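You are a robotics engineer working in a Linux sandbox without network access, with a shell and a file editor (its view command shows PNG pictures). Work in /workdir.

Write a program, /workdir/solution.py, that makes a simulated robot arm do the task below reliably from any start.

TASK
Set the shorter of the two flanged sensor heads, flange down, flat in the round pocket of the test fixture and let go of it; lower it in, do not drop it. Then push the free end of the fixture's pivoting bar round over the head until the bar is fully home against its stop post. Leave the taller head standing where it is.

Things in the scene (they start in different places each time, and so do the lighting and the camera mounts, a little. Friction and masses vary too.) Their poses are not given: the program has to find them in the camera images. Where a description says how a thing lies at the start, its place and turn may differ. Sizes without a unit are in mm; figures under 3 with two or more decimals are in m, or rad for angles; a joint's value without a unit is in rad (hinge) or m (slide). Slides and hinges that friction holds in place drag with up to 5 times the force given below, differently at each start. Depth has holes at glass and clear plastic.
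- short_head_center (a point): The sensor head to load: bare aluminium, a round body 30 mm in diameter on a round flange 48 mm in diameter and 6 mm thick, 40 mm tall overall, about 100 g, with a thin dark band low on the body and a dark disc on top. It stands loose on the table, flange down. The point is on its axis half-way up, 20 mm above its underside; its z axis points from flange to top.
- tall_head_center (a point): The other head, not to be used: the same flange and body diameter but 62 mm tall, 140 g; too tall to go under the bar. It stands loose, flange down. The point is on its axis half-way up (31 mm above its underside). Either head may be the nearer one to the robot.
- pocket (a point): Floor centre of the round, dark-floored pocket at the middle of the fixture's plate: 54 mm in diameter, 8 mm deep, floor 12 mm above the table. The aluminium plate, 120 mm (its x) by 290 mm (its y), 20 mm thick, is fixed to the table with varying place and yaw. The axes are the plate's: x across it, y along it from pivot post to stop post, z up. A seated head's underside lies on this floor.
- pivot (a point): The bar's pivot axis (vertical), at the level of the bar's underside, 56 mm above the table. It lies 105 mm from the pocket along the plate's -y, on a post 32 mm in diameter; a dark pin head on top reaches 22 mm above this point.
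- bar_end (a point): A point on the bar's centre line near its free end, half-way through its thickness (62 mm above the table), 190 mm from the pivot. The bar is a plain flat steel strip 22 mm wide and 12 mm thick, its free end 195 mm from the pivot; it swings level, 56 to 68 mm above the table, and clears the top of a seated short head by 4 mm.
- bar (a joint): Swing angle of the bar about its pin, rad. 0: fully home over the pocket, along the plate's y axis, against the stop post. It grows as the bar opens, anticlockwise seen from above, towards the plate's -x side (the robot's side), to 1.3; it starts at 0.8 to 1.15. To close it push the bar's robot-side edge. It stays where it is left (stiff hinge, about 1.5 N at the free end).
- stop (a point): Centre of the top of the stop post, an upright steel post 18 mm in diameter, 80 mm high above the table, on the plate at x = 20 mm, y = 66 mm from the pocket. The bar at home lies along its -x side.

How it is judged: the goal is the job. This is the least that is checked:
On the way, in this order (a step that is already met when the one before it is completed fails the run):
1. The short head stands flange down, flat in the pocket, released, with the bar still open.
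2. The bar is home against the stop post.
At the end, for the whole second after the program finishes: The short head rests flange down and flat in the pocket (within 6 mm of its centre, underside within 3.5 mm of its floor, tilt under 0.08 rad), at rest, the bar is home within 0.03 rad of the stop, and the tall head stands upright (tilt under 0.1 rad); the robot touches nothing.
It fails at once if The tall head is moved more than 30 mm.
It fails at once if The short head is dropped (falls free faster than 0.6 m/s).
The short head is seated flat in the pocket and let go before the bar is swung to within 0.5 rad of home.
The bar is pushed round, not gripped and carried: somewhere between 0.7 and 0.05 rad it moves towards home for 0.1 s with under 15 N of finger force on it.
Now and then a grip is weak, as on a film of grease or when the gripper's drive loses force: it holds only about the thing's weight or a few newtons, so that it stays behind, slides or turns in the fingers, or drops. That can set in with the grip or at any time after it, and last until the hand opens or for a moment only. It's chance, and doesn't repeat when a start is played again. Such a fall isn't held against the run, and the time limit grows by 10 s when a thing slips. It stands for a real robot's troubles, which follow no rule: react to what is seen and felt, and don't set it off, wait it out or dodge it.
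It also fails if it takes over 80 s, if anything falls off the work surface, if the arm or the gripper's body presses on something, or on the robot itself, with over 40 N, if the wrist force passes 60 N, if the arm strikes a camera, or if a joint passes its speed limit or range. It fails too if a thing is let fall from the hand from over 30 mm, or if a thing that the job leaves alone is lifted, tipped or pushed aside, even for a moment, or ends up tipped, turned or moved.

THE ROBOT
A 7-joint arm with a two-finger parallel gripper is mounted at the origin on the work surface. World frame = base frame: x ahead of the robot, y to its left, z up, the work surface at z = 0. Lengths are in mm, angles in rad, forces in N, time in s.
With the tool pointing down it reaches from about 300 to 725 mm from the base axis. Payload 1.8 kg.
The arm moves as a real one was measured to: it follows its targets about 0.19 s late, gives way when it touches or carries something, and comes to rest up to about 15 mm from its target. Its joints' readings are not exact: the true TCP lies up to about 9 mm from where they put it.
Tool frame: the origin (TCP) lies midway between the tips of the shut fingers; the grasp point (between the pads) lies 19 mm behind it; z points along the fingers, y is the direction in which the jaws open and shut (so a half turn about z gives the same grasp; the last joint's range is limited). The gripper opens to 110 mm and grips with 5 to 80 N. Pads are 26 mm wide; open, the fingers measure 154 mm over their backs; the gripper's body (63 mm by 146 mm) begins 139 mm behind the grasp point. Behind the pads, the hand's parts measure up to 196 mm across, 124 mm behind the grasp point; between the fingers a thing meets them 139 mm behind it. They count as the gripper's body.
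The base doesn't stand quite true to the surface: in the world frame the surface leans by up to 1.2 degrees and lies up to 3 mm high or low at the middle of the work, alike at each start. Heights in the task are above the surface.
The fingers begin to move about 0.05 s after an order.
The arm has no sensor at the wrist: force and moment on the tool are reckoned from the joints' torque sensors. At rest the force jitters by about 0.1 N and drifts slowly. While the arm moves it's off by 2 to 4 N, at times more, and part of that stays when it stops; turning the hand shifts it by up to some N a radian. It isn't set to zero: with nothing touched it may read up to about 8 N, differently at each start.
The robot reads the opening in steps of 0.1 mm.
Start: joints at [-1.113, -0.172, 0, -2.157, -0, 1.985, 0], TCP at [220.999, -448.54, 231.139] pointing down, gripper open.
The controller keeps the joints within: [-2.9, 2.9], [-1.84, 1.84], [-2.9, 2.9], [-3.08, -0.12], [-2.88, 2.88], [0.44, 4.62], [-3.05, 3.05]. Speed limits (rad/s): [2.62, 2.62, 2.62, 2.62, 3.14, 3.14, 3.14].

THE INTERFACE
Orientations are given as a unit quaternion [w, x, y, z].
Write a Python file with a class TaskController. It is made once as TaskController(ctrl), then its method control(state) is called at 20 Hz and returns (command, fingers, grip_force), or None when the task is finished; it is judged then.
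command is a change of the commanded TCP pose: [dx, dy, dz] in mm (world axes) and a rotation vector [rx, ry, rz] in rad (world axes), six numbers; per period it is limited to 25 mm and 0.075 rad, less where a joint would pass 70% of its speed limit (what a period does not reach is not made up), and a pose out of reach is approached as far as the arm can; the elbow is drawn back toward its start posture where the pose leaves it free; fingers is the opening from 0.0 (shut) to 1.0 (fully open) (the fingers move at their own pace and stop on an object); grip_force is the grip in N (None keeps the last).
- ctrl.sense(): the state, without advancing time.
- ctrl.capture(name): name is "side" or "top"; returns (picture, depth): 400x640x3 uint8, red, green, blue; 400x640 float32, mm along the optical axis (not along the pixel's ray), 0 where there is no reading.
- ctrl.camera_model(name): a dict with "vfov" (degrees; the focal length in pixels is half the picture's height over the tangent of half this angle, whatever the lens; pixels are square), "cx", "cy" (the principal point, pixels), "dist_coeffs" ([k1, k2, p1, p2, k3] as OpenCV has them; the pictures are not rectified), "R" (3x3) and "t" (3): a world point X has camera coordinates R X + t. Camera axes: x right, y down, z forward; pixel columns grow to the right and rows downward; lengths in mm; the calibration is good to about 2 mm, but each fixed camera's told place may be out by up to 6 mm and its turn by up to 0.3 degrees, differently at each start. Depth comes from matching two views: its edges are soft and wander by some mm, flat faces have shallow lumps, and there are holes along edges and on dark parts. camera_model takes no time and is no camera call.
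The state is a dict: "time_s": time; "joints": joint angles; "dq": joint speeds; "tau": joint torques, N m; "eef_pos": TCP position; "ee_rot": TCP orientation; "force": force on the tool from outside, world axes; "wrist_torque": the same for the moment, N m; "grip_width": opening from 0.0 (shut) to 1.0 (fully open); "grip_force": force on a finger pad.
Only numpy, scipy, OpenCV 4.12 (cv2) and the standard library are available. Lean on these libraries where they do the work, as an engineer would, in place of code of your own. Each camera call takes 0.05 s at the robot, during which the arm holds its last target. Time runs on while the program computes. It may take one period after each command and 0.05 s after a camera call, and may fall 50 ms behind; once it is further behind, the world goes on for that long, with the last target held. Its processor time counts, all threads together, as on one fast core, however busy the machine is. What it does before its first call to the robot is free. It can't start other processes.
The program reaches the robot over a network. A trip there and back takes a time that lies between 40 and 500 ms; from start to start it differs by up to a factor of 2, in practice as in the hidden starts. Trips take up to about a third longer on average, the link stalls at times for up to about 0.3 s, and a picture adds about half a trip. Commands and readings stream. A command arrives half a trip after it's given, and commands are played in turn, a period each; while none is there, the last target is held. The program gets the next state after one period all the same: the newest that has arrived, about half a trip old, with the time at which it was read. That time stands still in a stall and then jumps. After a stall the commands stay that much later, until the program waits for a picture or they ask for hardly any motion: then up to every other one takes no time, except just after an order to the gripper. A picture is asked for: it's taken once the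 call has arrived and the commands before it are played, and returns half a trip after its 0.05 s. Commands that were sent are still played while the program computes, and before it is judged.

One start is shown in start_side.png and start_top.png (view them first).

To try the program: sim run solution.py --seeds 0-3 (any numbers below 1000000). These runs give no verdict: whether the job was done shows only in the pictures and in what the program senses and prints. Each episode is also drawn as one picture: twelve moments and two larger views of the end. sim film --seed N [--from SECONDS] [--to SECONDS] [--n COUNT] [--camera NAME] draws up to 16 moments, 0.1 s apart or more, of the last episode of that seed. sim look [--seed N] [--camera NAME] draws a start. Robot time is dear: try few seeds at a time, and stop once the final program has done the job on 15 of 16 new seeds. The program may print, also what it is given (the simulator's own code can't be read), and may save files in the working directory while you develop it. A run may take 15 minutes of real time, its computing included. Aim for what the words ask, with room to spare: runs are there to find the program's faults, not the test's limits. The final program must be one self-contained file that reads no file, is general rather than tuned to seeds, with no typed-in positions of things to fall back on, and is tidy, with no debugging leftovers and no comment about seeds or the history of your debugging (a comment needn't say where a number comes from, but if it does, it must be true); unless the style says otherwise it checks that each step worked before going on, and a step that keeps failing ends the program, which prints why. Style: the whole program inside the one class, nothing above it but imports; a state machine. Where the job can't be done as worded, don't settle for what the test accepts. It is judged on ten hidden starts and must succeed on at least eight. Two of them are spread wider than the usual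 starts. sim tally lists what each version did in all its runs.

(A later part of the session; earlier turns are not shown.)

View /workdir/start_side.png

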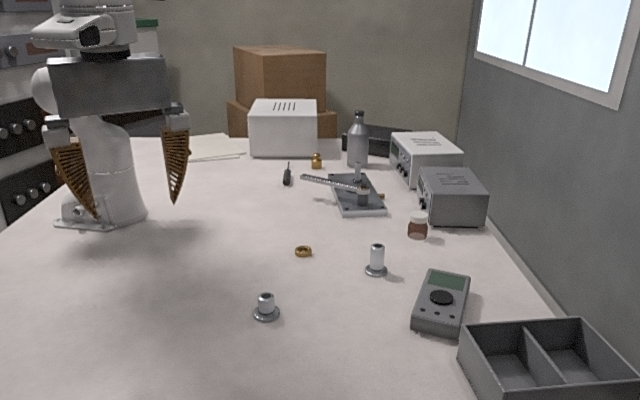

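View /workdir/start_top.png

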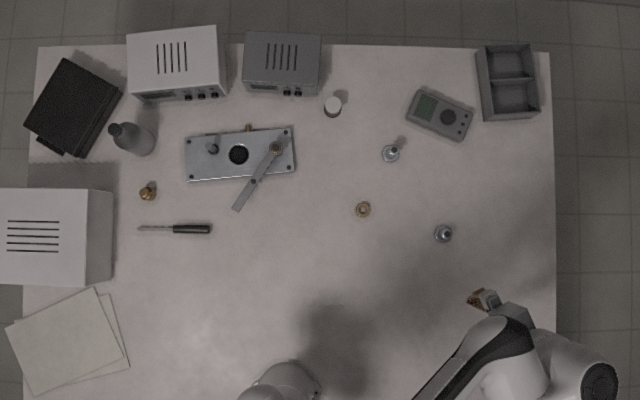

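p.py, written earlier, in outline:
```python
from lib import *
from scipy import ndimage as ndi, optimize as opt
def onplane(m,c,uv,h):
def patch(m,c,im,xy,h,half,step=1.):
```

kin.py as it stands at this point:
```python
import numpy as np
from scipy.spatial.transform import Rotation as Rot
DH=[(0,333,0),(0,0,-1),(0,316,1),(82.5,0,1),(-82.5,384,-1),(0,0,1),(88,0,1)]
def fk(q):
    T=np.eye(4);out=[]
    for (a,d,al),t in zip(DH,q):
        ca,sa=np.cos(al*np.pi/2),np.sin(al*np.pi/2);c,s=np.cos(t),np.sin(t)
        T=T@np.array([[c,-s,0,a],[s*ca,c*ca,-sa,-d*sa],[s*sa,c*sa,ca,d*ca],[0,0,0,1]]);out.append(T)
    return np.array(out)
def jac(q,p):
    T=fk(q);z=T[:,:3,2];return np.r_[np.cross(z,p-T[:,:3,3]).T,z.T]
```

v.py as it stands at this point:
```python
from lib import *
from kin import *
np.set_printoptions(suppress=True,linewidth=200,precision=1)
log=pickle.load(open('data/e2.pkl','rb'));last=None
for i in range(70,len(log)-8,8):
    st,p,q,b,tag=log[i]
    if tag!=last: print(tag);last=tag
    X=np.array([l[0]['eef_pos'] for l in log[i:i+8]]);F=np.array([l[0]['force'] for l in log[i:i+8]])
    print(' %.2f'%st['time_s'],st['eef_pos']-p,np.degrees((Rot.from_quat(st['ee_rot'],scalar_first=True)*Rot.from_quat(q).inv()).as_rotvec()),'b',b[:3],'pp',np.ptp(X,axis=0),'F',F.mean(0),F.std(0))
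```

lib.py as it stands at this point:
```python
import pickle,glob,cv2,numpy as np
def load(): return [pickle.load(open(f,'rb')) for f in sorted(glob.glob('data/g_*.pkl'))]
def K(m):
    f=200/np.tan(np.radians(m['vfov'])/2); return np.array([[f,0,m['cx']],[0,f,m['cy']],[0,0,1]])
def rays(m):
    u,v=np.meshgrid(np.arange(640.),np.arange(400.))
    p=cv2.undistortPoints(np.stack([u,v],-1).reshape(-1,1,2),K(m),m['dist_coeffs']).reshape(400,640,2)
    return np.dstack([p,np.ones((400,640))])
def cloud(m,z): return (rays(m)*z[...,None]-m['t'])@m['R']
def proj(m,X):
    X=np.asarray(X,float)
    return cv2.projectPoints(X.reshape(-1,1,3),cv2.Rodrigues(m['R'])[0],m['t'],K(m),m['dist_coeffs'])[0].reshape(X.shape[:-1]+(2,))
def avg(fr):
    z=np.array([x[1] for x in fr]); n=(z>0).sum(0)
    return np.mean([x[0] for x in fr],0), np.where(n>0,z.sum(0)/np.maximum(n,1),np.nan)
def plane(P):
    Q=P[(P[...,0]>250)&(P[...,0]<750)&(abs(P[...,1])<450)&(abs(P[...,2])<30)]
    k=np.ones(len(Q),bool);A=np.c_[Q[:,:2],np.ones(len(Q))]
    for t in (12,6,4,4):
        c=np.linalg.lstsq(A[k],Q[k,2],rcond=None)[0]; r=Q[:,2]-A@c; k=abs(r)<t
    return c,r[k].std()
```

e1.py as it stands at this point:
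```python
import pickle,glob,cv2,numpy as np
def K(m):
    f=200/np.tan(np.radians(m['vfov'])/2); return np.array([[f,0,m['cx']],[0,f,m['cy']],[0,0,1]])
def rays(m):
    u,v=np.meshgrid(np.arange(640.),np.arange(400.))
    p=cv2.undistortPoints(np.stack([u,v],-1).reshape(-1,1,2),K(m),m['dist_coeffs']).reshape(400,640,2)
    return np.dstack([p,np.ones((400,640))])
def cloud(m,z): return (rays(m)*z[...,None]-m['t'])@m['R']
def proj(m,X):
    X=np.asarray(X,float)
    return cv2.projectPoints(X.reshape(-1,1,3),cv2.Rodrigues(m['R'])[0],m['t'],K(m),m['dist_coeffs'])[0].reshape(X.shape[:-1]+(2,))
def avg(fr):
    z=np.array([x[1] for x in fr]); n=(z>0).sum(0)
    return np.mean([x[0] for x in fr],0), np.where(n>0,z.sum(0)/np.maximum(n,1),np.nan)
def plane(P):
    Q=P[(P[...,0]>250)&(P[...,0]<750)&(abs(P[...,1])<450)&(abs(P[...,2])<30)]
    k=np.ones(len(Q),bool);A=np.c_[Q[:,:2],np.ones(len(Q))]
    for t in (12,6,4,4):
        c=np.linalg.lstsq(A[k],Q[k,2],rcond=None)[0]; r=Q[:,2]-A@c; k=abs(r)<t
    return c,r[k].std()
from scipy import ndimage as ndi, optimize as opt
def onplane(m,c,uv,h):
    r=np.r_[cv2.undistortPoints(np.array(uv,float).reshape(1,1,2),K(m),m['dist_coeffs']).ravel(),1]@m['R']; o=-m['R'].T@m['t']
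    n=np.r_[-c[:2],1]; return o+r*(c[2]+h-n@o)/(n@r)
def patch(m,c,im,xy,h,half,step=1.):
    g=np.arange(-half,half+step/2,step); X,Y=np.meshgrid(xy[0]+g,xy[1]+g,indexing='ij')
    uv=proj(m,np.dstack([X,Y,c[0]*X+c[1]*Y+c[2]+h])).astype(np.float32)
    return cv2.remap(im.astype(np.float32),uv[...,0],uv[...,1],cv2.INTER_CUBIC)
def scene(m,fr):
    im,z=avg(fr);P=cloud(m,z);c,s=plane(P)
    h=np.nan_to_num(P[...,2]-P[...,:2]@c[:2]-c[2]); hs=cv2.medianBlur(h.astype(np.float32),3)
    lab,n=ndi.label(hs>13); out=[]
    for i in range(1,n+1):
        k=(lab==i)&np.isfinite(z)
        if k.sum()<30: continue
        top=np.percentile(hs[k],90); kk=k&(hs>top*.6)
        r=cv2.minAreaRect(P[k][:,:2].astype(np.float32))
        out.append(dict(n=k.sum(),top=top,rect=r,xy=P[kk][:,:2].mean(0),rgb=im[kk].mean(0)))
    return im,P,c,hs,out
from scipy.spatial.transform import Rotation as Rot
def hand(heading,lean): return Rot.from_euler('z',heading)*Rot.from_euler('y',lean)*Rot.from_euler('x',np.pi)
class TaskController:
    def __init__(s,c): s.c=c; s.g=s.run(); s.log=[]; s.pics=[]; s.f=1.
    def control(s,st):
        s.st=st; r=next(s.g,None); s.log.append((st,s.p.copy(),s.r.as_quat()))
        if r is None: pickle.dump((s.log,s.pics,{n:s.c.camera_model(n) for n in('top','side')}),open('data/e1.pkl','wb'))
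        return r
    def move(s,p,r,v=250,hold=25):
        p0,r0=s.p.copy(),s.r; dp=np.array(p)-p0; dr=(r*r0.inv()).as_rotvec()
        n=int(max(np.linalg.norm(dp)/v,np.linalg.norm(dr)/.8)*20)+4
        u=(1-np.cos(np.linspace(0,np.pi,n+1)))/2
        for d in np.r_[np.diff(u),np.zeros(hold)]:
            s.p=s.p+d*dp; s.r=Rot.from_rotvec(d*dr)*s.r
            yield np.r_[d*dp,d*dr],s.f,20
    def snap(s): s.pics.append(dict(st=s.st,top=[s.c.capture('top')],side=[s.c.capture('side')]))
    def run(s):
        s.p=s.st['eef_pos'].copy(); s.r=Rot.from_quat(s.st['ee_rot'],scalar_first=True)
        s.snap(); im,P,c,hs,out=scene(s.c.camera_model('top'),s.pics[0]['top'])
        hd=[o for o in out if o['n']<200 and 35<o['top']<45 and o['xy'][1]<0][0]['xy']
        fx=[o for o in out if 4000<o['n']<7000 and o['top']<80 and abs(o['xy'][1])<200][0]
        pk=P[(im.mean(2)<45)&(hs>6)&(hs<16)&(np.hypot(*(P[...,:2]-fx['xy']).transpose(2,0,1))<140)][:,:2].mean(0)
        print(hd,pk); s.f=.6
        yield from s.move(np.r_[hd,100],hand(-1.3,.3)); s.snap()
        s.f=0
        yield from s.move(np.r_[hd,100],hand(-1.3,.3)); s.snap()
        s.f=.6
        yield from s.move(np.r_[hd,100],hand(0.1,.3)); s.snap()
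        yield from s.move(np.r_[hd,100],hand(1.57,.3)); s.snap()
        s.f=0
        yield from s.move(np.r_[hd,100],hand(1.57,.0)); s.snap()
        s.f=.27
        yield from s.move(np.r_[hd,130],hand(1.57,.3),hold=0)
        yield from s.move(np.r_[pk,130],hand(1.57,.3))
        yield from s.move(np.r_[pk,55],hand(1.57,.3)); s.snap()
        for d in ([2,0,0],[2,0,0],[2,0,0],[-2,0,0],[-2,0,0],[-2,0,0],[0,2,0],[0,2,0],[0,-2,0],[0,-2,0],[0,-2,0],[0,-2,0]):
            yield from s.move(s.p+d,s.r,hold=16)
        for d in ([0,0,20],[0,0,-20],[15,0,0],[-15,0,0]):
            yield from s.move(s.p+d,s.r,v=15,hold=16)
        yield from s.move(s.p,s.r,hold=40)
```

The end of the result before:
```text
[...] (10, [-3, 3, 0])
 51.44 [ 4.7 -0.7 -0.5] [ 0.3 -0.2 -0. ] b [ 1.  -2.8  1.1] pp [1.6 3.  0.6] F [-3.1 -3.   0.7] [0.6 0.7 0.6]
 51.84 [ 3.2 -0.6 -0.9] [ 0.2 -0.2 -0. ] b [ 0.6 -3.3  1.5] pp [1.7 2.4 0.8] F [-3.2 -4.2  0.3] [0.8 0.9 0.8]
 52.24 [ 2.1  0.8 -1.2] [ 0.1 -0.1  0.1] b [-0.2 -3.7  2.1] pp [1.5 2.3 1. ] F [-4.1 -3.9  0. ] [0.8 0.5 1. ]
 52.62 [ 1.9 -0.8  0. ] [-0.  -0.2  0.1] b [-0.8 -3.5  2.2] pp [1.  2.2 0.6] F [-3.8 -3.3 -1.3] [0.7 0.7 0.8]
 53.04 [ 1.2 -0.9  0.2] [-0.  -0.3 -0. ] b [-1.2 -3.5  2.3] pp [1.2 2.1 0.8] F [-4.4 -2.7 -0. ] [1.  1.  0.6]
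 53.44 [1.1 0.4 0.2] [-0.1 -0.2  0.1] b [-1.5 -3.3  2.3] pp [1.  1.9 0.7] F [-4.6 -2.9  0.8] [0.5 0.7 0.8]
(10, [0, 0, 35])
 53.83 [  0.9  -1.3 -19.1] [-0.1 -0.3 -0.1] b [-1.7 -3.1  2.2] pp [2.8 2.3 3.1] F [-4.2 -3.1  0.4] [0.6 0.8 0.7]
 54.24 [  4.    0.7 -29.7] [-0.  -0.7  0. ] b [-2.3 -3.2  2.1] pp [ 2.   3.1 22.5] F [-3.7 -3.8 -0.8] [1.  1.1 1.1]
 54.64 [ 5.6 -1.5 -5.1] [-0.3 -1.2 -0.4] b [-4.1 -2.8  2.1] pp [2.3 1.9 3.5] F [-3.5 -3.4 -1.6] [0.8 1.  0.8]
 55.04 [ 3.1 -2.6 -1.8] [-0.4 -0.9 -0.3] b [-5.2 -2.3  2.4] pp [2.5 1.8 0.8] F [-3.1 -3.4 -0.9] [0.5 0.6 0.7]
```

```bash
cd /workdir; cat > v.py <<'E'
from p import *
from kin import *
np.set_printoptions(suppress=True,linewidth=220,precision=1)
log,pics,M=pickle.load(open('data/e1.pkl','rb'));m=M['side'];rows=[]
for i in (2,3,5):
    d=pics[i];im,z=avg(d['side']);R=Rot.from_quat(d['st']['ee_rot'],scalar_first=True).as_matrix()
    T=(cloud(m,z)-d['st']['eef_pos'])@R
    u,v=proj(m,d['st']['eef_pos']).astype(int);sl=np.s_[v-50:v+15,u-30:u+40]
    a=T[...,1 if i==3 else 0]-(35 if i==3 else 0)
    hv=cv2.applyColorMap(np.clip(np.nan_to_num(a)*4+128,0,255).astype(np.uint8),cv2.COLORMAP_TURBO);hv[np.isnan(a)]=0
    o=(im[...,0]-im[...,2])/(im[...,0]+im[...,2]+10)
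    rows.append(cv2.resize(np.hstack([im[sl][...,::-1].astype(np.uint8),hv[sl],cv2.applyColorMap(np.clip(o*500,0,255).astype(np.uint8),cv2.COLORMAP_TURBO)[sl]]),None,fx=6,fy=6,interpolation=0))
    if i==3:
        for zz in range(-90,5,8):
            k=(abs(T[...,2]-zz)<4)&(abs(T[...,0]-2)<7)&(abs(T[...,1]-50)<35);k2=(abs(T[...,2]-zz)<4)&(abs(T[...,0]-2)<7)&(abs(T[...,1]+33)<20)
            print(zz,k.sum(),np.median(T[k,1]),np.median(T[k2,1]))
cv2.imwrite('a.png',np.vstack(rows))
for d in load():
    im,P,c,hs,out=scene(d['top_m'],d['top']);m=d['side_m'];ims,zs=avg(d['side'][:2]);S=cloud(m,zs);cs,_=plane(S);h=S[...,2]-S[...,:2]@cs[:2]-cs[2];cam=-m['R'].T@m['t']
    for o in out:
        if o['n']<260 and 30<o['top']<70 and o['rgb'][0]<1.2*o['rgb'][2] and 300<o['xy'][0]<700:
            H=40 if o['top']<50 else 62
            g=cv2.GaussianBlur(patch(d['top_m'],c,im,o['xy'],H,20).mean(2),(0,0),4)[10:-10,10:-10];xy=o['xy']+np.array(np.unravel_index(g.argmin(),g.shape))-10
            w=(xy-cam[:2])/np.linalg.norm(xy-cam[:2]);D=S[...,:2]-xy;al=D@w;ac=D@[w[1],-w[0]]
            k=(np.hypot(al,ac)<35)&(h>H-24)&(h<H-8);a0=np.mean(ac[k]);k&=abs(ac-a0)<8
            print(H,k.sum(),np.array([a0,np.median(al[k]+np.sqrt(225-(ac[k]-a0)**2))]),end='   ')
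    print()
E
python3 v.py 2>/dev/null
```

View /workdir/a.png

```text
-90 24 58.47484981438866 -42.40817409314183
-82 31 58.754277241516505 -42.38092323703678
-74 23 55.67537576036181 -42.97469321303062
-66 26 52.21937437588151 -43.37524016509468
-58 26 50.24619384008008 -43.81470162626489
-50 20 47.409749898148846 -44.20788061405453
-42 24 45.28986356592998 -44.34313082520549
-34 20 40.854484650635555 -44.17245034361735
-26 18 37.56508209601588 -45.382278598861895
-18 23 34.03870182191266 -45.151326024766846
-10 18 30.651244435284195 -46.178775180963854
-2 13 27.846646822469097 -48.68823639708045
40 42 [-0.8  4.2]   62 59 [2.  1.9]   
62 54 [-0.4  7.9]   40 71 [1.9 9.3]   
40 47 [ 9.8 -7.6]   62 59 [ 8.4 -7.5]   
62 58 [-5.1 -3.6]   40 60 [-4.2 -2.7]   
62 57 [-2.3  0.8]   40 68 [-3.  -1.3]   
62 51 [ 2.  -9.4]   40 55 [ -0.6 -10.9]
```

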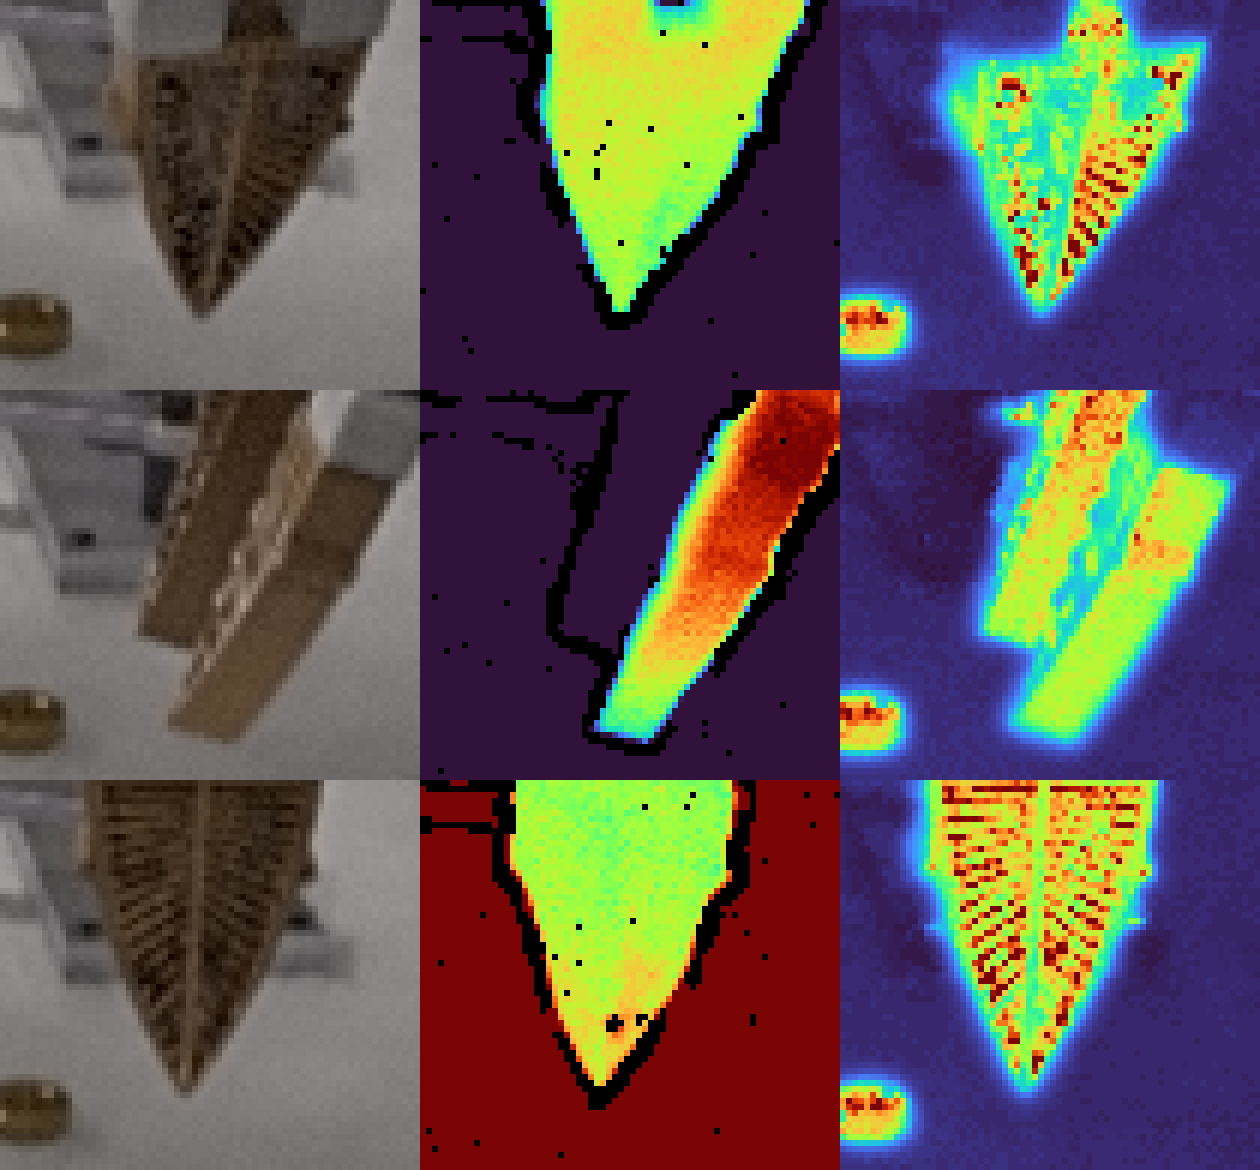

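```bash
cd /workdir; cat > solution.py <<'E'
from collections import Counter, deque
from types import SimpleNamespace

import cv2
import numpy as np
from scipy import ndimage
from scipy.spatial import cKDTree
from scipy.spatial.transform import Rotation


class TaskController:
    """Seats the short sensor head in the fixture's pocket and pushes the bar home.

    A state machine: each state is a generator that yields one command a period and
    returns the name of the next state.

    The pocket has less play than the cameras and the arm have error. So the head is
    held with the hand leaning aside, which lets the top camera see it in the fingers
    and compare it directly with the pocket.

    Units are mm, rad, N and s. A "place" is (x, y) as a camera sees it and a "height"
    is measured from the table; poses of the hand are in the arm's own readings.
    """

    PERIOD = 0.05

    # Things
    SHORT_HEIGHT = 40.0
    TALL_HEIGHT = 62.0
    BODY_RADIUS = 15.0
    FLANGE_RADIUS = 24.0
    DISC_RADIUS = 8.5
    PLATE_SIZE = (120.0, 290.0)
    PLATE_TOP = 20.0
    POCKET_RADIUS = 27.0
    POCKET_FLOOR = 12.0
    PIVOT = (0.0, -105.0)
    PIN_TOP = 78.0
    BAR_TOP = 68.0
    BAR_HALF_WIDTH = 11.0

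    # Hand
    STROKE = 110.0
    PAD_HALF_WIDTH = 13.0
    GRIP_FORCE = 35.0
    PICK_OPENING = 60.0
    RELEASE_OPENING = 50.0
    LEAN = 0.38
    TIP_ABOVE_BASE = 18.0       # fingertips above the underside of a gripped head
    TIP_PAST_AXIS = 4.5         # puts the middle of the leaning pads on the head's axis

    # Motion
    TRAVEL_HEIGHT = 112.0       # of the fingertips; clears the posts and the tall head
    PUSH_HEIGHT = 42.0
    PUSH_RADIUS = 170.0
    TURN_SPEED = 0.9
    TRIM_GAIN = 1.2             # per second
    LAG_PERIODS = (7, 15)       # least and most by which the readings trail the target
    LEVER = np.array([1.0, 1.0, 1.0, 300.0, 300.0, 300.0])  # pose error as a length

    MAX_TRIES = 3

    # ------------------------------------------------------------------ state machine

    def __init__(self, ctrl):
        cv2.setNumThreads(1)
        self.ctrl = ctrl
        self.cameras = {name: self._camera(name) for name in ("top", "side")}
        self.sensed = ctrl.sense()

        self.target = self.commanded = self._pose()
        self.past_targets = deque([self.target] * self.LAG_PERIODS[1], self.LAG_PERIODS[1])
        self.forces = deque([self.sensed["force"]], 4)
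        self.trim = np.zeros(6)
        self.trim_time = self.sensed["time_s"]
        self.opening = self.STROKE
        self.park_position = self.target[0]

        self.pocket = self.plate_yaw = self.bar_angle = None
        self.head = self.obstacles = None
        self.side_to_top = None     # add to a side camera place to get the top camera's
        self.tip_offset = None      # TCP reading less the fingertips as seen
        self.head_offset = None     # TCP reading less the held head's underside as seen
        self.pick_offset = None     # head_offset at the moment of gripping
        self.failures = Counter()

        self.states = {
            "survey": self._survey,
            "calibrate": self._calibrate,
            "grasp": self._grasp,
            "carry": self._carry,
            "align": self._align,
            "insert": self._insert,
            "release": self._release,
            "recover": self._recover,
            "push": self._push,
            "inspect": self._inspect,
        }
        self.state = "survey"
        self.activity = self.states[self.state]()

    def control(self, state):
        self.sensed = state
        self.forces.append(state["force"])
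        while self.state in self.states:
            try:
                return next(self.activity)
            except StopIteration as finished:
                self.state = finished.value
                if self.state in self.states:
                    self.activity = self.states[self.state]()
        return None

    def _retry(self, state, reason):
        """Name the state to try next, or give up if this fault keeps coming back."""
        self.failures[reason] += 1
        if self.failures[reason] >= self.MAX_TRIES:
            print(f"Giving up in state '{self.state}': {reason}.")
            return "failed"
        print(f"Trying again from state '{state}': {reason}.")
        return state

    # ------------------------------------------------------------------------- states

    def _survey(self):
        """Find the fixture and the heads, and register the side camera to the top one."""
        yield self._step()
        top, side = self._look("top", 3), self._look("side", 2)
        if not self._find_fixture(top):
            return self._retry("survey", "the fixture was not found")
        self.bar_angle = self._find_bar(top)
        if self.bar_angle is None:
            return self._retry("survey", "the bar was not found")
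        self.head = self._find_head(top, self.SHORT_HEIGHT)
        if self.head is None:
            return self._retry("survey", "the short head was not found")
        heads = [self.head, self._find_head(top, self.TALL_HEIGHT)]
        self.side_to_top = self._register(side, [head for head in heads if head])
        if self.side_to_top is None:
            return self._retry("survey", "the side camera sees neither head")
        self.obstacles = self._find_obstacles(top)
        return "calibrate"

    def _calibrate(self):
        """Show the shut fingers to the side camera to learn where they really are."""
        self.opening = 0.0
        heading = self._bearing(self.head.place - self.cameras["side"].origin[:2])
        above = self._world(self.head.place, self.TRAVEL_HEIGHT + 8)
        yield from self._move([above], self._hand(heading, -0.05), speed=220)
        yield from self._come_to_rest()
        view = self._look("side", 2)
        tip = self._find_fingertips(view)
        if tip is None:
            return self._retry("calibrate", "the fingers were not seen")
        self.tip_offset = view.tcp - self._world(tip[:2] + self.side_to_top, tip[2])
        return "grasp"

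    def _grasp(self):
        """Grip the short head by its body, from the side with room for the fingers."""
        heading, room = self._pick_heading()
        if room < 4:
            return self._retry("recover", "there is no room for the fingers at the head")
        place = self.head.place - self.TIP_PAST_AXIS * self._unit(heading)
        grip = self._tip_at(place, self.head.base + self.TIP_ABOVE_BASE)
        self.opening = self.PICK_OPENING
        yield from self._move([self._tip_at(place, self.TRAVEL_HEIGHT - 10)],
                              self._hand(heading, self.LEAN))
        yield from self._move([grip + (0, 0, 30)], speed=70)
        yield from self._settle(3.0, 1.5)
        yield from self._move([grip], speed=35)
        yield from self._settle(1.5, 2.0)
        yield from self._set_fingers(0.0)
        if not self._holding():
            return self._retry("recover", "the fingers did not close on the head's body")
        self.pick_offset = self.sensed["eef_pos"] - self._world(self.head.place, self.head.base)
        self.head_offset = self.pick_offset
        return "carry"

    def _carry(self):
        """Lift the head over the bar and bring it down to just above the plate."""
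        height = self.TRAVEL_HEIGHT - self.TIP_ABOVE_BASE
        # Lean across the arm, out of the camera's way, and keep the fingers off the stop.
        heading = np.pi / 2 + np.clip(self._bearing(self.pocket) - 0.15,
                                      self.plate_yaw - 0.7, self.plate_yaw + 0.15)
        legs = (
            ([self._head_at(self.head.place, height)], None, 90),
            ([self._head_at(place, height) for place in self._carry_route()],
             self._hand(heading, self.LEAN), 190),
            ([self._head_at(self.pocket, self.PLATE_TOP + 22)], None, 40),
        )
        for path, rotation, speed in legs:
            yield from self._move(path, rotation, speed, until=lambda: not self._holding())
            if not self._holding():
                return self._retry("recover", "the head slipped out of the fingers")
        yield from self._settle(2.5, 1.5)
        return "align"

    def _align(self):
        """Steer the head over the pocket by sight."""
        hover = self.PLATE_TOP + 7
        for _ in range(4):
            if not self._holding():
                return self._retry("recover", "the head slipped out of the fingers")
            seen = self._sight_held_head()
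            if seen is None:
                break
            if np.linalg.norm(seen.place - self.pocket) < 1.5 and seen.base < hover + 4:
                break
            yield from self._move([self._head_at(self.pocket, hover)], speed=15)
            yield from self._settle(1.0, 2.0)
        return "insert"

    def _insert(self):
        """Lower the head until it bears; if that is on the rim, feel for the pocket."""
        landed = yield from self._lower_until_borne()
        if not self._holding():
            return self._retry("recover", "the head slipped out of the fingers")
        if not landed:
            return self._retry("align", "the pocket's floor was not felt")
        if self._held_on_rim():
            print("The head is on the pocket's rim: feeling for the pocket.")
            yield from self._spiral_into_pocket()
        return "release"

    def _release(self):
        """Let go, rise, and check that the head stands in the pocket."""
        yield from self._let_go()
        yield from self._come_to_rest()
        if not self._seated(self._measure_head(self._look("top", 3), self.pocket, self.POCKET_FLOOR)):
            return self._retry("recover", "the head is not seated in the pocket")
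        return "push"

    def _recover(self):
        """Get out of the camera's way and see where the head has ended up."""
        yield from self._let_go()
        yield from self._park()
        view = self._look("top", 3)
        head, angle = self._find_head(view, self.SHORT_HEIGHT), self._find_bar(view)
        if head is None:
            return self._retry("recover", "the short head is nowhere to be seen upright")
        if angle is None or angle < 0.55:
            return self._retry("recover", "the bar is not seen to be open")
        self.head, self.bar_angle = head, angle
        self.obstacles = self._find_obstacles(view)
        return "push" if self._seated(head) else "calibrate"

    def _push(self):
        """Sweep the bar round with the flat side of the shut fingers until it stops."""
        self.opening = 0.0
        start = self.bar_angle + 0.13
        yield from self._move([self._pusher_at(start, self.TRAVEL_HEIGHT)],
                              self._hand(self.plate_yaw + start))
        yield from self._move([self._pusher_at(start, self.PUSH_HEIGHT)], speed=55)
        yield from self._settle(4.0, 1.0)
        unloaded, free_trim = self._force(), self.trim.copy()

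        angle, drags, stopped = start, [], False
        while angle > -0.4 and not stopped:
            load = (unloaded - self._force())[:2] @ self._unit(self.plate_yaw + max(angle, 0))
            sweeping = angle > 0.03
            if sweeping:
                drags.append(load)
            stopped = load > 25 or (not sweeping and load > np.median(drags[-20:]) + 6)
            angle -= (0.28 if sweeping else 0.09) * self.PERIOD
            self.target = (self._pusher_at(angle, self.PUSH_HEIGHT),
                           self._hand(self.plate_yaw + max(angle, 0)))
            yield self._step(trimming=sweeping)

        self._reset_trim(free_trim)
        back = self.sensed["eef_pos"] - 18 * np.append(self._unit(self.plate_yaw + max(angle, 0)), 0)
        yield from self._move([back], self._pose()[1], speed=60, trimming=False)
        yield from self._rise()
        return "inspect"

    def _inspect(self):
        """Look whether the bar is home."""
        yield from self._park()
        angle = self._find_bar(self._look("top", 3))
        if angle is None:
            return self._retry("inspect", "the bar was not found")
        self.bar_angle = angle
        if angle > 0.025:
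            return self._retry("push", "the bar is not home")
        print("Done: the head is seated and the bar is home.")
        return "done"

    # ----------------------------------------------------------------- handling the head

    def _holding(self):
        return abs(self.sensed["grip_width"] * self.STROKE - 2 * self.BODY_RADIUS) < 5

    def _seated(self, head):
        return (head is not None and np.linalg.norm(head.place - self.pocket) < 4.5
                and head.base < self.POCKET_FLOOR + 3.0)

    def _sight_held_head(self):
        """Find the head in the fingers and update where the hand holds it."""
        view = self._look("top", 2)
        expected = view.tcp - self.head_offset
        seen = self._measure_head(view, expected[:2], self._height(view.camera, expected))
        if seen is not None:
            self.head_offset = view.tcp - self._world(seen.place, seen.base)
        return seen

    def _held_on_rim(self):
        self._sight_held_head()
        base = self._height(self.cameras["top"], self.sensed["eef_pos"] - self.head_offset)
        return base > (self.POCKET_FLOOR + self.PLATE_TOP) / 2

    def _lower_until_borne(self):
        """Creep down; return whether something came to bear the head."""
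        unloaded = self._force()[2]
        lowest = self._head_at(self.pocket, self.POCKET_FLOOR - 20)[2]
        while self.target[0][2] > lowest and self._holding():
            self.target = (self.target[0] - (0, 0, 9 * self.PERIOD), self.target[1])
            yield self._step()
            held_back = self.sensed["eef_pos"][2] - self.past_targets[0][0][2]
            load = self._force()[2] - unloaded
            if load > 8 or (load > 2 and held_back > 1):
                yield from self._hold(0.3, trimming=False)
                return True
        return False

    def _spiral_into_pocket(self):
        """Slide the head on the rim, pressing lightly, until it sinks."""
        (centre, rotation), start = self.target, self.sensed["eef_pos"]
        for turn in np.arange(0, 6 * np.pi, 0.15):
            self.target = (centre + np.append(0.9 * turn * self._unit(turn), 0), rotation)
            yield self._step(trimming=False)
            if self.sensed["eef_pos"][2] < start[2] - 3:
                yield from self._lower_until_borne()
                return

    def _let_go(self):
        """Take the load off the hand, open it and rise."""
        if self.opening == 0:
            slack = max(0.0, self.sensed["eef_pos"][2] - self.target[0][2])
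            yield from self._move([self.target[0] + (0, 0, slack)], speed=30, trimming=False)
            yield from self._set_fingers(self.RELEASE_OPENING)
        yield from self._rise()

    def _pick_heading(self):
        """Return the heading to lean to at the head, and the room it leaves the fingers."""
        usual = self._bearing(self.head.place) + np.pi / 2
        outline = np.array([(x, side * (self.PICK_OPENING / 2 + back * (3 + 0.4 * up)), -up)
                            for x in (-self.PAD_HALF_WIDTH, 0, self.PAD_HALF_WIDTH)
                            for side in (-1, 1) for back in (0, 0.5, 1) for up in range(0, 100, 8)])
        near = np.linalg.norm(self.obstacles[:, :2] - self.head.place, axis=1) < 150
        things = self.obstacles[near & (self.obstacles[:, 2] > self.head.base + 6)]
        options = []
        for heading in usual + np.linspace(-1.4, 0.8, 12):
            tip = np.append(self.head.place - self.TIP_PAST_AXIS * self._unit(heading),
                            self.head.base + self.TIP_ABOVE_BASE)
            gaps = (tip + self._hand(heading, self.LEAN).apply(outline))[:, None] - things
            gaps[..., 2] = np.maximum(gaps[..., 2], 0)   # things are solid down to the table
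            options.append((heading, np.linalg.norm(gaps, axis=2).min(initial=25.0)))
        return max(options, key=lambda option: option[1] - 4 * abs(option[0] - usual))

    def _carry_route(self):
        """Places to pass on the way to the pocket, so as not to carry over other things."""
        start, end = self.head.place, self.pocket
        loose = self.obstacles[~self._on_plate(self.obstacles[:, :2], 15), :2]
        pivot = self._from_plate(self.PIVOT)
        across_bar = (loose - pivot) @ self._unit(self.plate_yaw + self.bar_angle)
        things = cKDTree(np.vstack([loose[abs(across_bar) > 25], pivot]))
        aside = self._unit(self._bearing(end - start) + np.pi / 2)

        def cost(via):
            line = np.vstack([np.linspace(start, via, 25), np.linspace(via, end, 25)])
            steps = np.linalg.norm(np.diff(line, axis=0), axis=1)
            intrusion = np.maximum(0, 2 * self.FLANGE_RADIUS - things.query(line[1:])[0])
            return steps @ (1 + 0.2 * intrusion)

        vias = [start + share * (end - start) + swing * aside
                for share in (0.25, 0.5, 0.75) for swing in range(-120, 121, 20)]
        vias = [via for via in vias if 350 < np.linalg.norm(via) < 690] + [(start + end) / 2]
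        return [min(vias, key=cost), end]

    # ------------------------------------------------------------------------- motion

    def _pose(self):
        return (np.array(self.sensed["eef_pos"]),
                Rotation.from_quat(self.sensed["ee_rot"], scalar_first=True))

    def _force(self):
        return np.mean(self.forces, axis=0)

    def _step(self, trimming=True):
        """One period's command: the target plus an integral trim against joint friction.

        The readings come late by an unknown time, so the error is taken to the nearest
        of the targets that the arm may have been following when they were read.
        """
        self.past_targets.append(self.target)
        elapsed = min(self.sensed["time_s"] - self.trim_time, self.PERIOD)
        self.trim_time = self.sensed["time_s"]
        if trimming:
            pose = self._pose()
            errors = np.array([self._difference(target, pose)
                               for target in list(self.past_targets)[:-self.LAG_PERIODS[0]]])
            sizes = np.linalg.norm(errors * self.LEVER, axis=1)
            self.trim += self.TRIM_GAIN * elapsed * errors[sizes.argmin()] / max(1, sizes.min() / 10)
        position, rotation = self.target
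        wanted = (position + self.trim[:3], Rotation.from_rotvec(self.trim[3:]) * rotation)
        change = self._difference(wanted, self.commanded)
        change /= max(1, np.linalg.norm(change[:3]) / 24, np.linalg.norm(change[3:]) / 0.073)
        self.commanded = (self.commanded[0] + change[:3],
                          Rotation.from_rotvec(change[3:]) * self.commanded[1])
        return change, self.opening / self.STROKE, self.GRIP_FORCE

    def _reset_trim(self, trim):
        """Go back to an earlier trim without a jump in the commanded pose."""
        excess, self.trim = self.trim - trim, trim
        self.target = (self.target[0] + excess[:3], Rotation.from_rotvec(excess[3:]) * self.target[1])

    def _move(self, path, rotation=None, speed=160.0, trimming=True, until=lambda: False):
        """Ease the target along a list of positions at the given mean speed."""
        start, start_rotation = self.target
        points = np.vstack([start, *path])
        along = np.append(0, np.cumsum(np.linalg.norm(np.diff(points, axis=0), axis=1)))
        turn = np.zeros(3) if rotation is None else (rotation * start_rotation.inv()).as_rotvec()
        duration = max(along[-1] / speed, np.linalg.norm(turn) / self.TURN_SPEED)
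        phases = np.linspace(0, np.pi, int(duration / self.PERIOD) + 3)[1:]
        for share in (1 - np.cos(phases)) / 2:
            if until():
                return
            self.target = (np.array([np.interp(share * along[-1], along, axis) for axis in points.T]),
                           Rotation.from_rotvec(share * turn) * start_rotation)
            yield self._step(trimming)

    def _hold(self, duration, trimming=True, until=lambda: False):
        end = self.sensed["time_s"] + duration
        while self.sensed["time_s"] < end and not until():
            yield self._step(trimming)

    def _settle(self, tolerance, patience):
        """Give the trim time to bring the hand to its target."""
        def arrived():
            return np.linalg.norm((self.target[0] - self.sensed["eef_pos"]) * (1, 1, 0.5)) < tolerance

        yield from self._hold(0.5)
        yield from self._hold(patience, until=arrived)

    def _come_to_rest(self):
        yield from self._hold(0.5)
        yield from self._hold(1.0, until=lambda: np.abs(self.sensed["dq"]).max() < 0.08)

    def _set_fingers(self, opening):
        self.opening = opening
        yield from self._hold(0.7, trimming=False)
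        yield from self._hold(0.8, trimming=False, until=lambda: (
            abs(self.sensed["grip_width"] * self.STROKE - opening) < 3
            or (opening == 0 and self._holding())))

    def _rise(self):
        position = self.target[0]
        level = max(position[2], self._tip_at(position[:2], self.TRAVEL_HEIGHT)[2])
        yield from self._move([np.append(position[:2], level)], speed=80)

    def _park(self):
        """Go back to where the hand began, which leaves the top camera a clear view."""
        heading = self._bearing(self.park_position) + np.pi / 4
        yield from self._move([self.park_position], self._hand(heading), speed=280)
        yield from self._hold(0.3)

    # ----------------------------------------------------------------------- geometry

    @staticmethod
    def _unit(angle):
        return np.array([np.cos(angle), np.sin(angle)])

    @staticmethod
    def _bearing(vector):
        return np.arctan2(vector[1], vector[0])

    @staticmethod
    def _hand(heading, lean=0.0):
        """Fingers down, tool x along the heading, and the wrist leaning that way."""
        return Rotation.from_euler("ZYX", [heading, lean, np.pi])

    @staticmethod
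    def _difference(pose, other):
        return np.append(pose[0] - other[0], (pose[1] * other[1].inv()).as_rotvec())

    @staticmethod
    def _height(camera, points):
        return points[..., 2] - points[..., :2] @ camera.table[:2] - camera.table[2]

    def _world(self, place, height):
        table = self.cameras["top"].table
        return np.append(place, place @ table[:2] + table[2] + height)

    def _tip_at(self, place, height):
        return self._world(place, height) + self.tip_offset

    def _head_at(self, place, height):
        return self._world(place, height) + self.head_offset

    def _pusher_at(self, angle, height):
        """TCP that touches the bar at this angle; past home it goes straight on."""
        swing = max(angle, 0)
        behind = self.BAR_HALF_WIDTH + self.PAD_HALF_WIDTH + min(angle, 0) * self.PUSH_RADIUS
        local = self.PIVOT + self.PUSH_RADIUS * self._unit(swing + np.pi / 2) - behind * self._unit(swing)
        return self._tip_at(self._from_plate(local), height)

    def _plate_axes(self):
        return np.array([self._unit(self.plate_yaw), self._unit(self.plate_yaw + np.pi / 2)])

    def _from_plate(self, local):
        return self.pocket + local @ self._plate_axes()

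    def _to_plate(self, places):
        return (places - self.pocket) @ self._plate_axes().T

    def _on_plate(self, places, margin=0.0):
        return np.all(abs(self._to_plate(places)) < np.divide(self.PLATE_SIZE, 2) + margin, axis=-1)

    # ------------------------------------------------------------------------- vision

    def _camera(self, name):
        model = self.ctrl.camera_model(name)
        rows, columns = 400, 640
        focal = rows / 2 / np.tan(np.radians(model["vfov"]) / 2)
        matrix = np.array([[focal, 0, model["cx"]], [0, focal, model["cy"]], [0, 0, 1]])
        distortion, rotation = np.array(model["dist_coeffs"]), np.array(model["R"])
        pixels = np.dstack(np.meshgrid(np.arange(columns), np.arange(rows))).astype(float)
        flat = cv2.undistortPoints(pixels.reshape(-1, 1, 2), matrix, distortion)
        rays = np.dstack([flat.reshape(rows, columns, 2), np.ones((rows, columns))]) @ rotation
        return SimpleNamespace(matrix=matrix, distortion=distortion, rotation=rotation,
                               origin=-rotation.T @ model["t"], rays=rays, table=None)

    def _look(self, name, count):
        """Average some captures into a picture with a place and a height for each pixel."""
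        camera = self.cameras[name]
        pictures, depths = zip(*(self.ctrl.capture(name) for _ in range(count)))
        self.sensed = self.ctrl.sense()
        readings = np.count_nonzero(depths, axis=0)
        depth = np.where(readings > 0, np.sum(depths, axis=0) / np.maximum(readings, 1), np.nan)
        points = camera.origin + camera.rays * depth[..., None]
        if camera.table is None:
            camera.table = self._fit_table(points[::3, ::3].reshape(-1, 3))
        return SimpleNamespace(camera=camera, picture=np.mean(pictures, axis=0, dtype=np.float32),
                               points=points, places=points[..., :2],
                               heights=self._height(camera, points), tcp=self._pose()[0])

    @staticmethod
    def _within_reach(places):
        distance = np.hypot(places[..., 0], places[..., 1])
        return (places[..., 0] > 150) & (distance > 270) & (distance < 790)

    def _fit_table(self, points):
        """Return (a, b, c) of the table's plane z = a x + b y + c."""
        points = points[self._within_reach(points) & (abs(points[:, 2]) < 35)]
        design = np.column_stack([points[:, :2], np.ones(len(points))])
        plane = np.array([0, 0, np.median(points[:, 2])])
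        for band in (12, 6, 4, 4):
            inliers = abs(points[:, 2] - design @ plane) < band
            plane = np.linalg.lstsq(design[inliers], points[inliers, 2], rcond=None)[0]
        return plane

    @staticmethod
    def _rectify(camera, image, centre, across, down, half):
        """Resample an image on a plane's grid, `half` steps to each side of its centre."""
        corner = centre - half * (across + down) - camera.origin
        grid_to_camera = camera.rotation @ np.column_stack([across, down, corner])
        maps = cv2.initUndistortRectifyMap(camera.matrix, camera.distortion, np.linalg.inv(grid_to_camera),
                                           np.eye(3), (2 * half + 1, 2 * half + 1), cv2.CV_32FC1)
        return cv2.remap(image, *maps, cv2.INTER_CUBIC)

    def _find_disc(self, view, place, height, radius, search):
        """Centre of a level dark disc near a place, or None if there is none."""
        step, rim = 0.4, 4.0
        size, reach = round((radius + rim) / step), round(search / step)
        slope = view.camera.table
        patch = self._rectify(view.camera, view.picture, self._world(place, height),
                              step * np.array([1, 0, slope[0]]), step * np.array([0, 1, slope[1]]),
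                              size + reach).mean(axis=2)
        distance = step * np.hypot(*np.ogrid[-size:size + 1, -size:size + 1])
        template = np.clip((distance - radius) / 3, -0.5, 0.5).astype(np.float32)
        # On a log scale, glints on the rim hardly pull at the centre.
        scores = cv2.matchTemplate(np.log(np.maximum(patch, 0) + 10), template, cv2.TM_CCOEFF_NORMED,
                                   mask=(distance <= radius + rim).astype(np.float32))
        _, score, _, best = cv2.minMaxLoc(np.nan_to_num(scores, posinf=0, neginf=0))
        return place + step * (np.array(best) - reach) if score > 0.6 else None

    def _find_fixture(self, view):
        """Set the pocket's place and the plate's yaw; return whether they were found."""
        level = abs(ndimage.uniform_filter(np.nan_to_num(view.heights), 3) - self.PLATE_TOP) < 5
        labels, _ = ndimage.label(ndimage.binary_opening(level, np.ones((5, 5))))
        for label in np.argsort(-np.bincount(labels.ravel())[1:]) + 1:
            centre, size, degrees = cv2.minAreaRect(view.places[labels == label].astype(np.float32))
            if not np.allclose(sorted(size), self.PLATE_SIZE, atol=35):
                continue
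            pocket = self._find_disc(view, np.array(centre), (self.POCKET_FLOOR + self.PLATE_TOP) / 2,
                                     self.POCKET_RADIUS, 25)
            if pocket is None:
                continue
            along = self.PIVOT[1] * self._unit(np.radians(degrees) + (size[1] > size[0]) * np.pi / 2)
            raised = cKDTree(view.places[abs(view.heights - self.BAR_TOP) < 12])
            post = max(pocket + along, pocket - along, key=lambda end: len(raised.query_ball_point(end, 18)))
            pin = self._find_disc(view, post, self.PIN_TOP, self.DISC_RADIUS, 6)
            self.pocket = pocket
            towards_stop = pocket - (post if pin is None else (post + pin) / 2)
            self.plate_yaw = np.arctan2(-towards_stop[0], towards_stop[1])
            return True
        return False

    def _find_bar(self, view):
        """The bar's swing angle, or None."""
        local = self._to_plate(view.places[abs(view.heights - self.BAR_TOP) < 7]) - self.PIVOT
        radii, angles = np.linalg.norm(local, axis=1), np.arctan2(-local[:, 0], local[:, 1])
        angles = angles[(radii > 70) & (radii < 195) & (local[:, 0] < self.BAR_HALF_WIDTH + 1)
                        & (abs(angles) < 1.5)]
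        if len(angles) < 40:
            return None
        middle = np.quantile(angles, 0.5, method="nearest")
        return float(angles[abs(angles - middle) < 0.2].mean())

    def _measure_head(self, view, place, base, length=SHORT_HEIGHT):
        """Place and underside height of an upright head near the given ones, or None."""
        guess = base + length
        disc = self._find_disc(view, place, guess, self.DISC_RADIUS, 16)
        if disc is None:
            return None
        camera = view.camera
        sight = self._world(disc, guess) - camera.origin
        tops = self._rectify(camera, view.heights, camera.origin + sight,
                             np.array([2.0, 0, 0]), np.array([0, 2.0, 0]), 2)
        tops = tops[abs(tops - guess) < 25]
        if len(tops) < 5:
            return None
        top = np.median(tops)
        return SimpleNamespace(place=disc + sight[:2] / sight[2] * (top - guess), base=top - length)

    def _find_head(self, view, length):
        """Search the table and the fixture for an upright head of this length."""
        smooth = ndimage.gaussian_filter(np.nan_to_num(view.heights), 1.5)
        peaks = ((smooth == ndimage.maximum_filter(smooth, 7)) & self._within_reach(view.places)
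                 & (smooth > length - 10) & (smooth < length + self.PLATE_TOP + 5))
        found = []
        for row, column in np.argwhere(peaks):
            head = self._measure_head(view, view.places[row, column], smooth[row, column] - length, length)
            if head is None:
                continue
            window = np.s_[max(row - 20, 0):row + 21, max(column - 20, 0):column + 21]
            distance = np.linalg.norm(view.places[window] - head.place, axis=2)
            around = view.heights[window][abs(distance - self.FLANGE_RADIUS - 2) < 4]
            if np.count_nonzero(around < head.base + length / 2) <= 0.75 * around.size:
                continue
            support = self.PLATE_TOP if self._on_plate(head.place) else 0.0
            if np.linalg.norm(head.place - self.pocket) < self.POCKET_RADIUS:
                support = np.clip(head.base, self.POCKET_FLOOR, self.PLATE_TOP)
            if abs(head.base - support) < 7:
                found.append((abs(head.base - support), SimpleNamespace(place=head.place, base=support)))
        return min(found, key=lambda entry: entry[0])[1] if found else None

    def _find_obstacles(self, view):
        """Rows of (x, y, height) for all that stands on the table but the short head."""
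        raised = ndimage.binary_opening(view.heights > 6, np.ones((2, 2)))
        things = np.column_stack([view.places[raised], view.heights[raised]])
        return things[np.linalg.norm(things[:, :2] - self.head.place, axis=1) > self.FLANGE_RADIUS + 8]

    def _register(self, side, heads):
        """Mean shift from the side camera's places of the heads to the top camera's."""
        shifts = []
        for head in heads:
            bearing = self._bearing(head.place - side.camera.origin[:2])
            axes = np.array([self._unit(bearing), self._unit(bearing + np.pi / 2)])
            wall = (side.places[abs(side.heights - head.base - 24) < 8] - head.place) @ axes.T
            wall = wall[np.linalg.norm(wall + (10, 0), axis=1) < 35]
            if len(wall) < 40:
                continue
            middle = np.quantile(wall[:, 1], 0.5, method="nearest")
            front = wall[abs(wall[:, 1] - middle) < 8]
            axis = np.median(front[:, 0] + np.sqrt(self.BODY_RADIUS ** 2 - (front[:, 1] - middle) ** 2))
            shifts.append(-np.array([axis, middle]) @ axes)
        return np.mean(shifts, axis=0) if shifts else None

    def _find_fingertips(self, view):
        """(x, y, height) of the tip of the shut fingers, an orange wedge facing the camera."""
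        tool = self._pose()[1].as_matrix()
        red, blue = view.picture[..., 0], view.picture[..., 2]
        orange = (red - blue) / (red + blue + 10)
        orange -= np.median(orange[abs(view.heights) < 4])
        local = (view.points - view.tcp) @ tool
        near = np.all(abs(local - (-self.PAD_HALF_WIDTH, 0, -25)) < (28, 55, 50), axis=2)
        face = ndimage.binary_erosion(near, iterations=2) & (orange > 0.08) & (local[..., 2] > -60)
        if np.count_nonzero(face) < 30:
            return None
        face_x = np.quantile(local[face, 0], 0.35)   # the gaps between the ribs read too deep

        half = 60
        tint = orange * ndimage.binary_dilation(near, iterations=3)
        wedge = self._rectify(view.camera, tint, view.tcp + face_x * tool[:, 0],
                              tool[:, 1], tool[:, 2], half) > 0.5 * np.median(orange[face])
        labels, count = ndimage.label(wedge)
        if count == 0:
            return None
        down, across = np.array(np.nonzero(labels == np.bincount(labels[wedge]).argmax())) - half
        end = down.max()
        offset = np.array([face_x + self.PAD_HALF_WIDTH, across[down > end - 25].mean(), end - 1])
        if np.linalg.norm(offset) > 28:
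            return None
        tip = view.tcp + tool @ offset
        return np.append(tip[:2], self._height(view.camera, tip))
E
cat > wrap.py <<'E'

import pickle as _pk, time as _tm
_Base=TaskController
np.set_printoptions(suppress=True,precision=1,linewidth=200)
class _Rec:
    def __init__(s,c): s.c=c; s.caps=[]
    def camera_model(s,n): return s.c.camera_model(n)
    def sense(s): return s.c.sense()
    def capture(s,n):
        r=s.c.capture(n); s.caps.append(r); return r
class TaskController(_Base):
    def __init__(s,c):
        super().__init__(_Rec(c)); s.log=[]; s.looks=[]; s.last=None
        s.id='%04d'%(abs(c.camera_model('top')['t'][0])*1000%10000); print('id',s.id)
    def _look(s,n,k):
        v=super()._look(n,k); s.looks.append(dict(name=n,state=s.state,st=s.sensed,fr=s.ctrl.caps[-k:],marks=[])); return v
    def _measure_head(s,v,p,b,length=40.):
        h=super()._measure_head(v,p,b,length)
        if s.state in('align','insert','release'):
            print('   see',s.state,'%.1f'%s.sensed['time_s'],'exp',p-s.pocket,'%.1f'%b,'got',h and '%s %.1f'%(h.place-s.pocket,h.base))
            if h: s.looks[-1]['marks'].append(s._world(h.place,h.base+40))
        return h
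    def _pick_heading(s):
        r=super()._pick_heading(); print('   pocket',s.pocket,'yaw %.2f bar %.2f'%(s.plate_yaw,s.bar_angle),'head',s.head.place,'%.0f'%s.head.base,'s2t',s.side_to_top,'tip',s.tip_offset,'heading %.2f room %.0f'%r); return r
    def control(s,st):
        r=super().control(st)
        s.log.append(dict(st=st,state=s.state,tp=s.target[0],tq=s.target[1].as_quat(),trim=s.trim.copy(),op=s.opening))
        if r is None:
            seq=[(l['state'],l['st']['time_s']) for i,l in enumerate(s.log) if i==0 or s.log[i-1]['state']!=l['state']]
            g=[l['st']['grip_force'] for l in s.log if l['state'] in('carry','align','insert')]
            print(' '.join('%s@%.0f'%x for x in seq),'| bar %.3f'%(s.bar_angle or 9),'min grip %.0f'%min(g or [0]))
            _pk.dump(dict(log=s.log,looks=s.looks,M={n:s.ctrl.camera_model(n) for n in('top','side')},pocket=s.pocket,yaw=s.plate_yaw,tip=s.tip_offset,table=s.cameras['top'].table),open('data/r_%s.pkl'%s.id,'wb'))
        return r
E
cat > off.py <<'E'
from lib import *
import time,solution
np.set_printoptions(suppress=True,precision=1,linewidth=200)
class C:
    def __init__(s,d): s.d=d;s.i=0
    def camera_model(s,n): return s.d[n+'_m']
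    def sense(s): return s.d['st']
    def capture(s,n): s.i+=1; return s.d[n][s.i%len(s.d[n])]
log,pics,M=pickle.load(open('data/e1.pkl','rb'))
for p in pics: p.update(top_m=M['top'],side_m=M['side'])
for d in load()+[pics[0]]:
    c=solution.TaskController(C(d));t=time.time()
    f=c._find_disc
    def g(v,p,h,r,s):
        x=f(v,p,h,r,s)
        if h==78: print(' pin',None if x is None else x-p,end=' ')
        return x
    c._find_disc=g
    c.control(d['st']);c.control(d['st'])
    print(c.state,c.pocket,round(c.plate_yaw,3),round(c.bar_angle,3),c.head.place,c.side_to_top,np.array(c._pick_heading()),c._carry_route()[0],round(time.time()-t,2))
t=time.time();[c._step() for _ in range(100)];print((time.time()-t)*10,'ms')
c.ctrl.d=pics[5];v=c._look('side',1);print(c._find_fingertips(v),v.tcp,c._height(v.camera,v.tcp))
E
python3 off.py
```

```text
 pin [-2.4 -1.6] calibrate [606.2  75.1] -0.011 1.035 [ 674. -158.] [-3.2 -3.8] [ 1.3 25. ] [659.3 -35.9] 0.21
 pin [-3.2 -2.4] calibrate [568.1 119.4] 0.225 0.854 [ 550.2 -371.1] [-3.  -7.7] [ 1. 25.] [523.6  -1.8] 0.17
 pin [ 1.6 -1.2] calibrate [621.6  88.5] 0.429 0.914 [ 605.4 -152.7] [-8.2  7.9] [ 1.3 25. ] [613.5 -32.1] 0.19
 pin [-2. -2.] calibrate [643.3 162.6] -0.035 1.098 [ 531.6 -279.4] [2.9 3.9] [ 1.1 25. ] [ 443.2 -139.5] 0.16
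 pin [ 0. -2.] calibrate [608.8 195.5] 0.087 0.832 [ 442.5 -316.6] [1.8 0.7] [ 0.9 25. ] [ 369.9 -151.5] 0.15
 pin [-0.4  1.2] calibrate [649.1  25.5] -0.014 1.012 [ 543.  -271.9] [-0.3  9.8] [ 1.1 25. ] [ 588.4 -204.3] 0.15
Trying again from state 'survey': the fixture was not found.
Traceback (most recent call last):
  File "/workdir/off.py", line 20, in <module>
    print(c.state,c.pocket,round(c.plate_yaw,3),round(c.bar_angle,3),c.head.place,c.side_to_top,np.array(c._pick_heading()),c._carry_route()[0],round(time.time()-t,2))
                           ~~~~~^^^^^^^^^^^^^^^
TypeError: type NoneType doesn't define __round__ method
```

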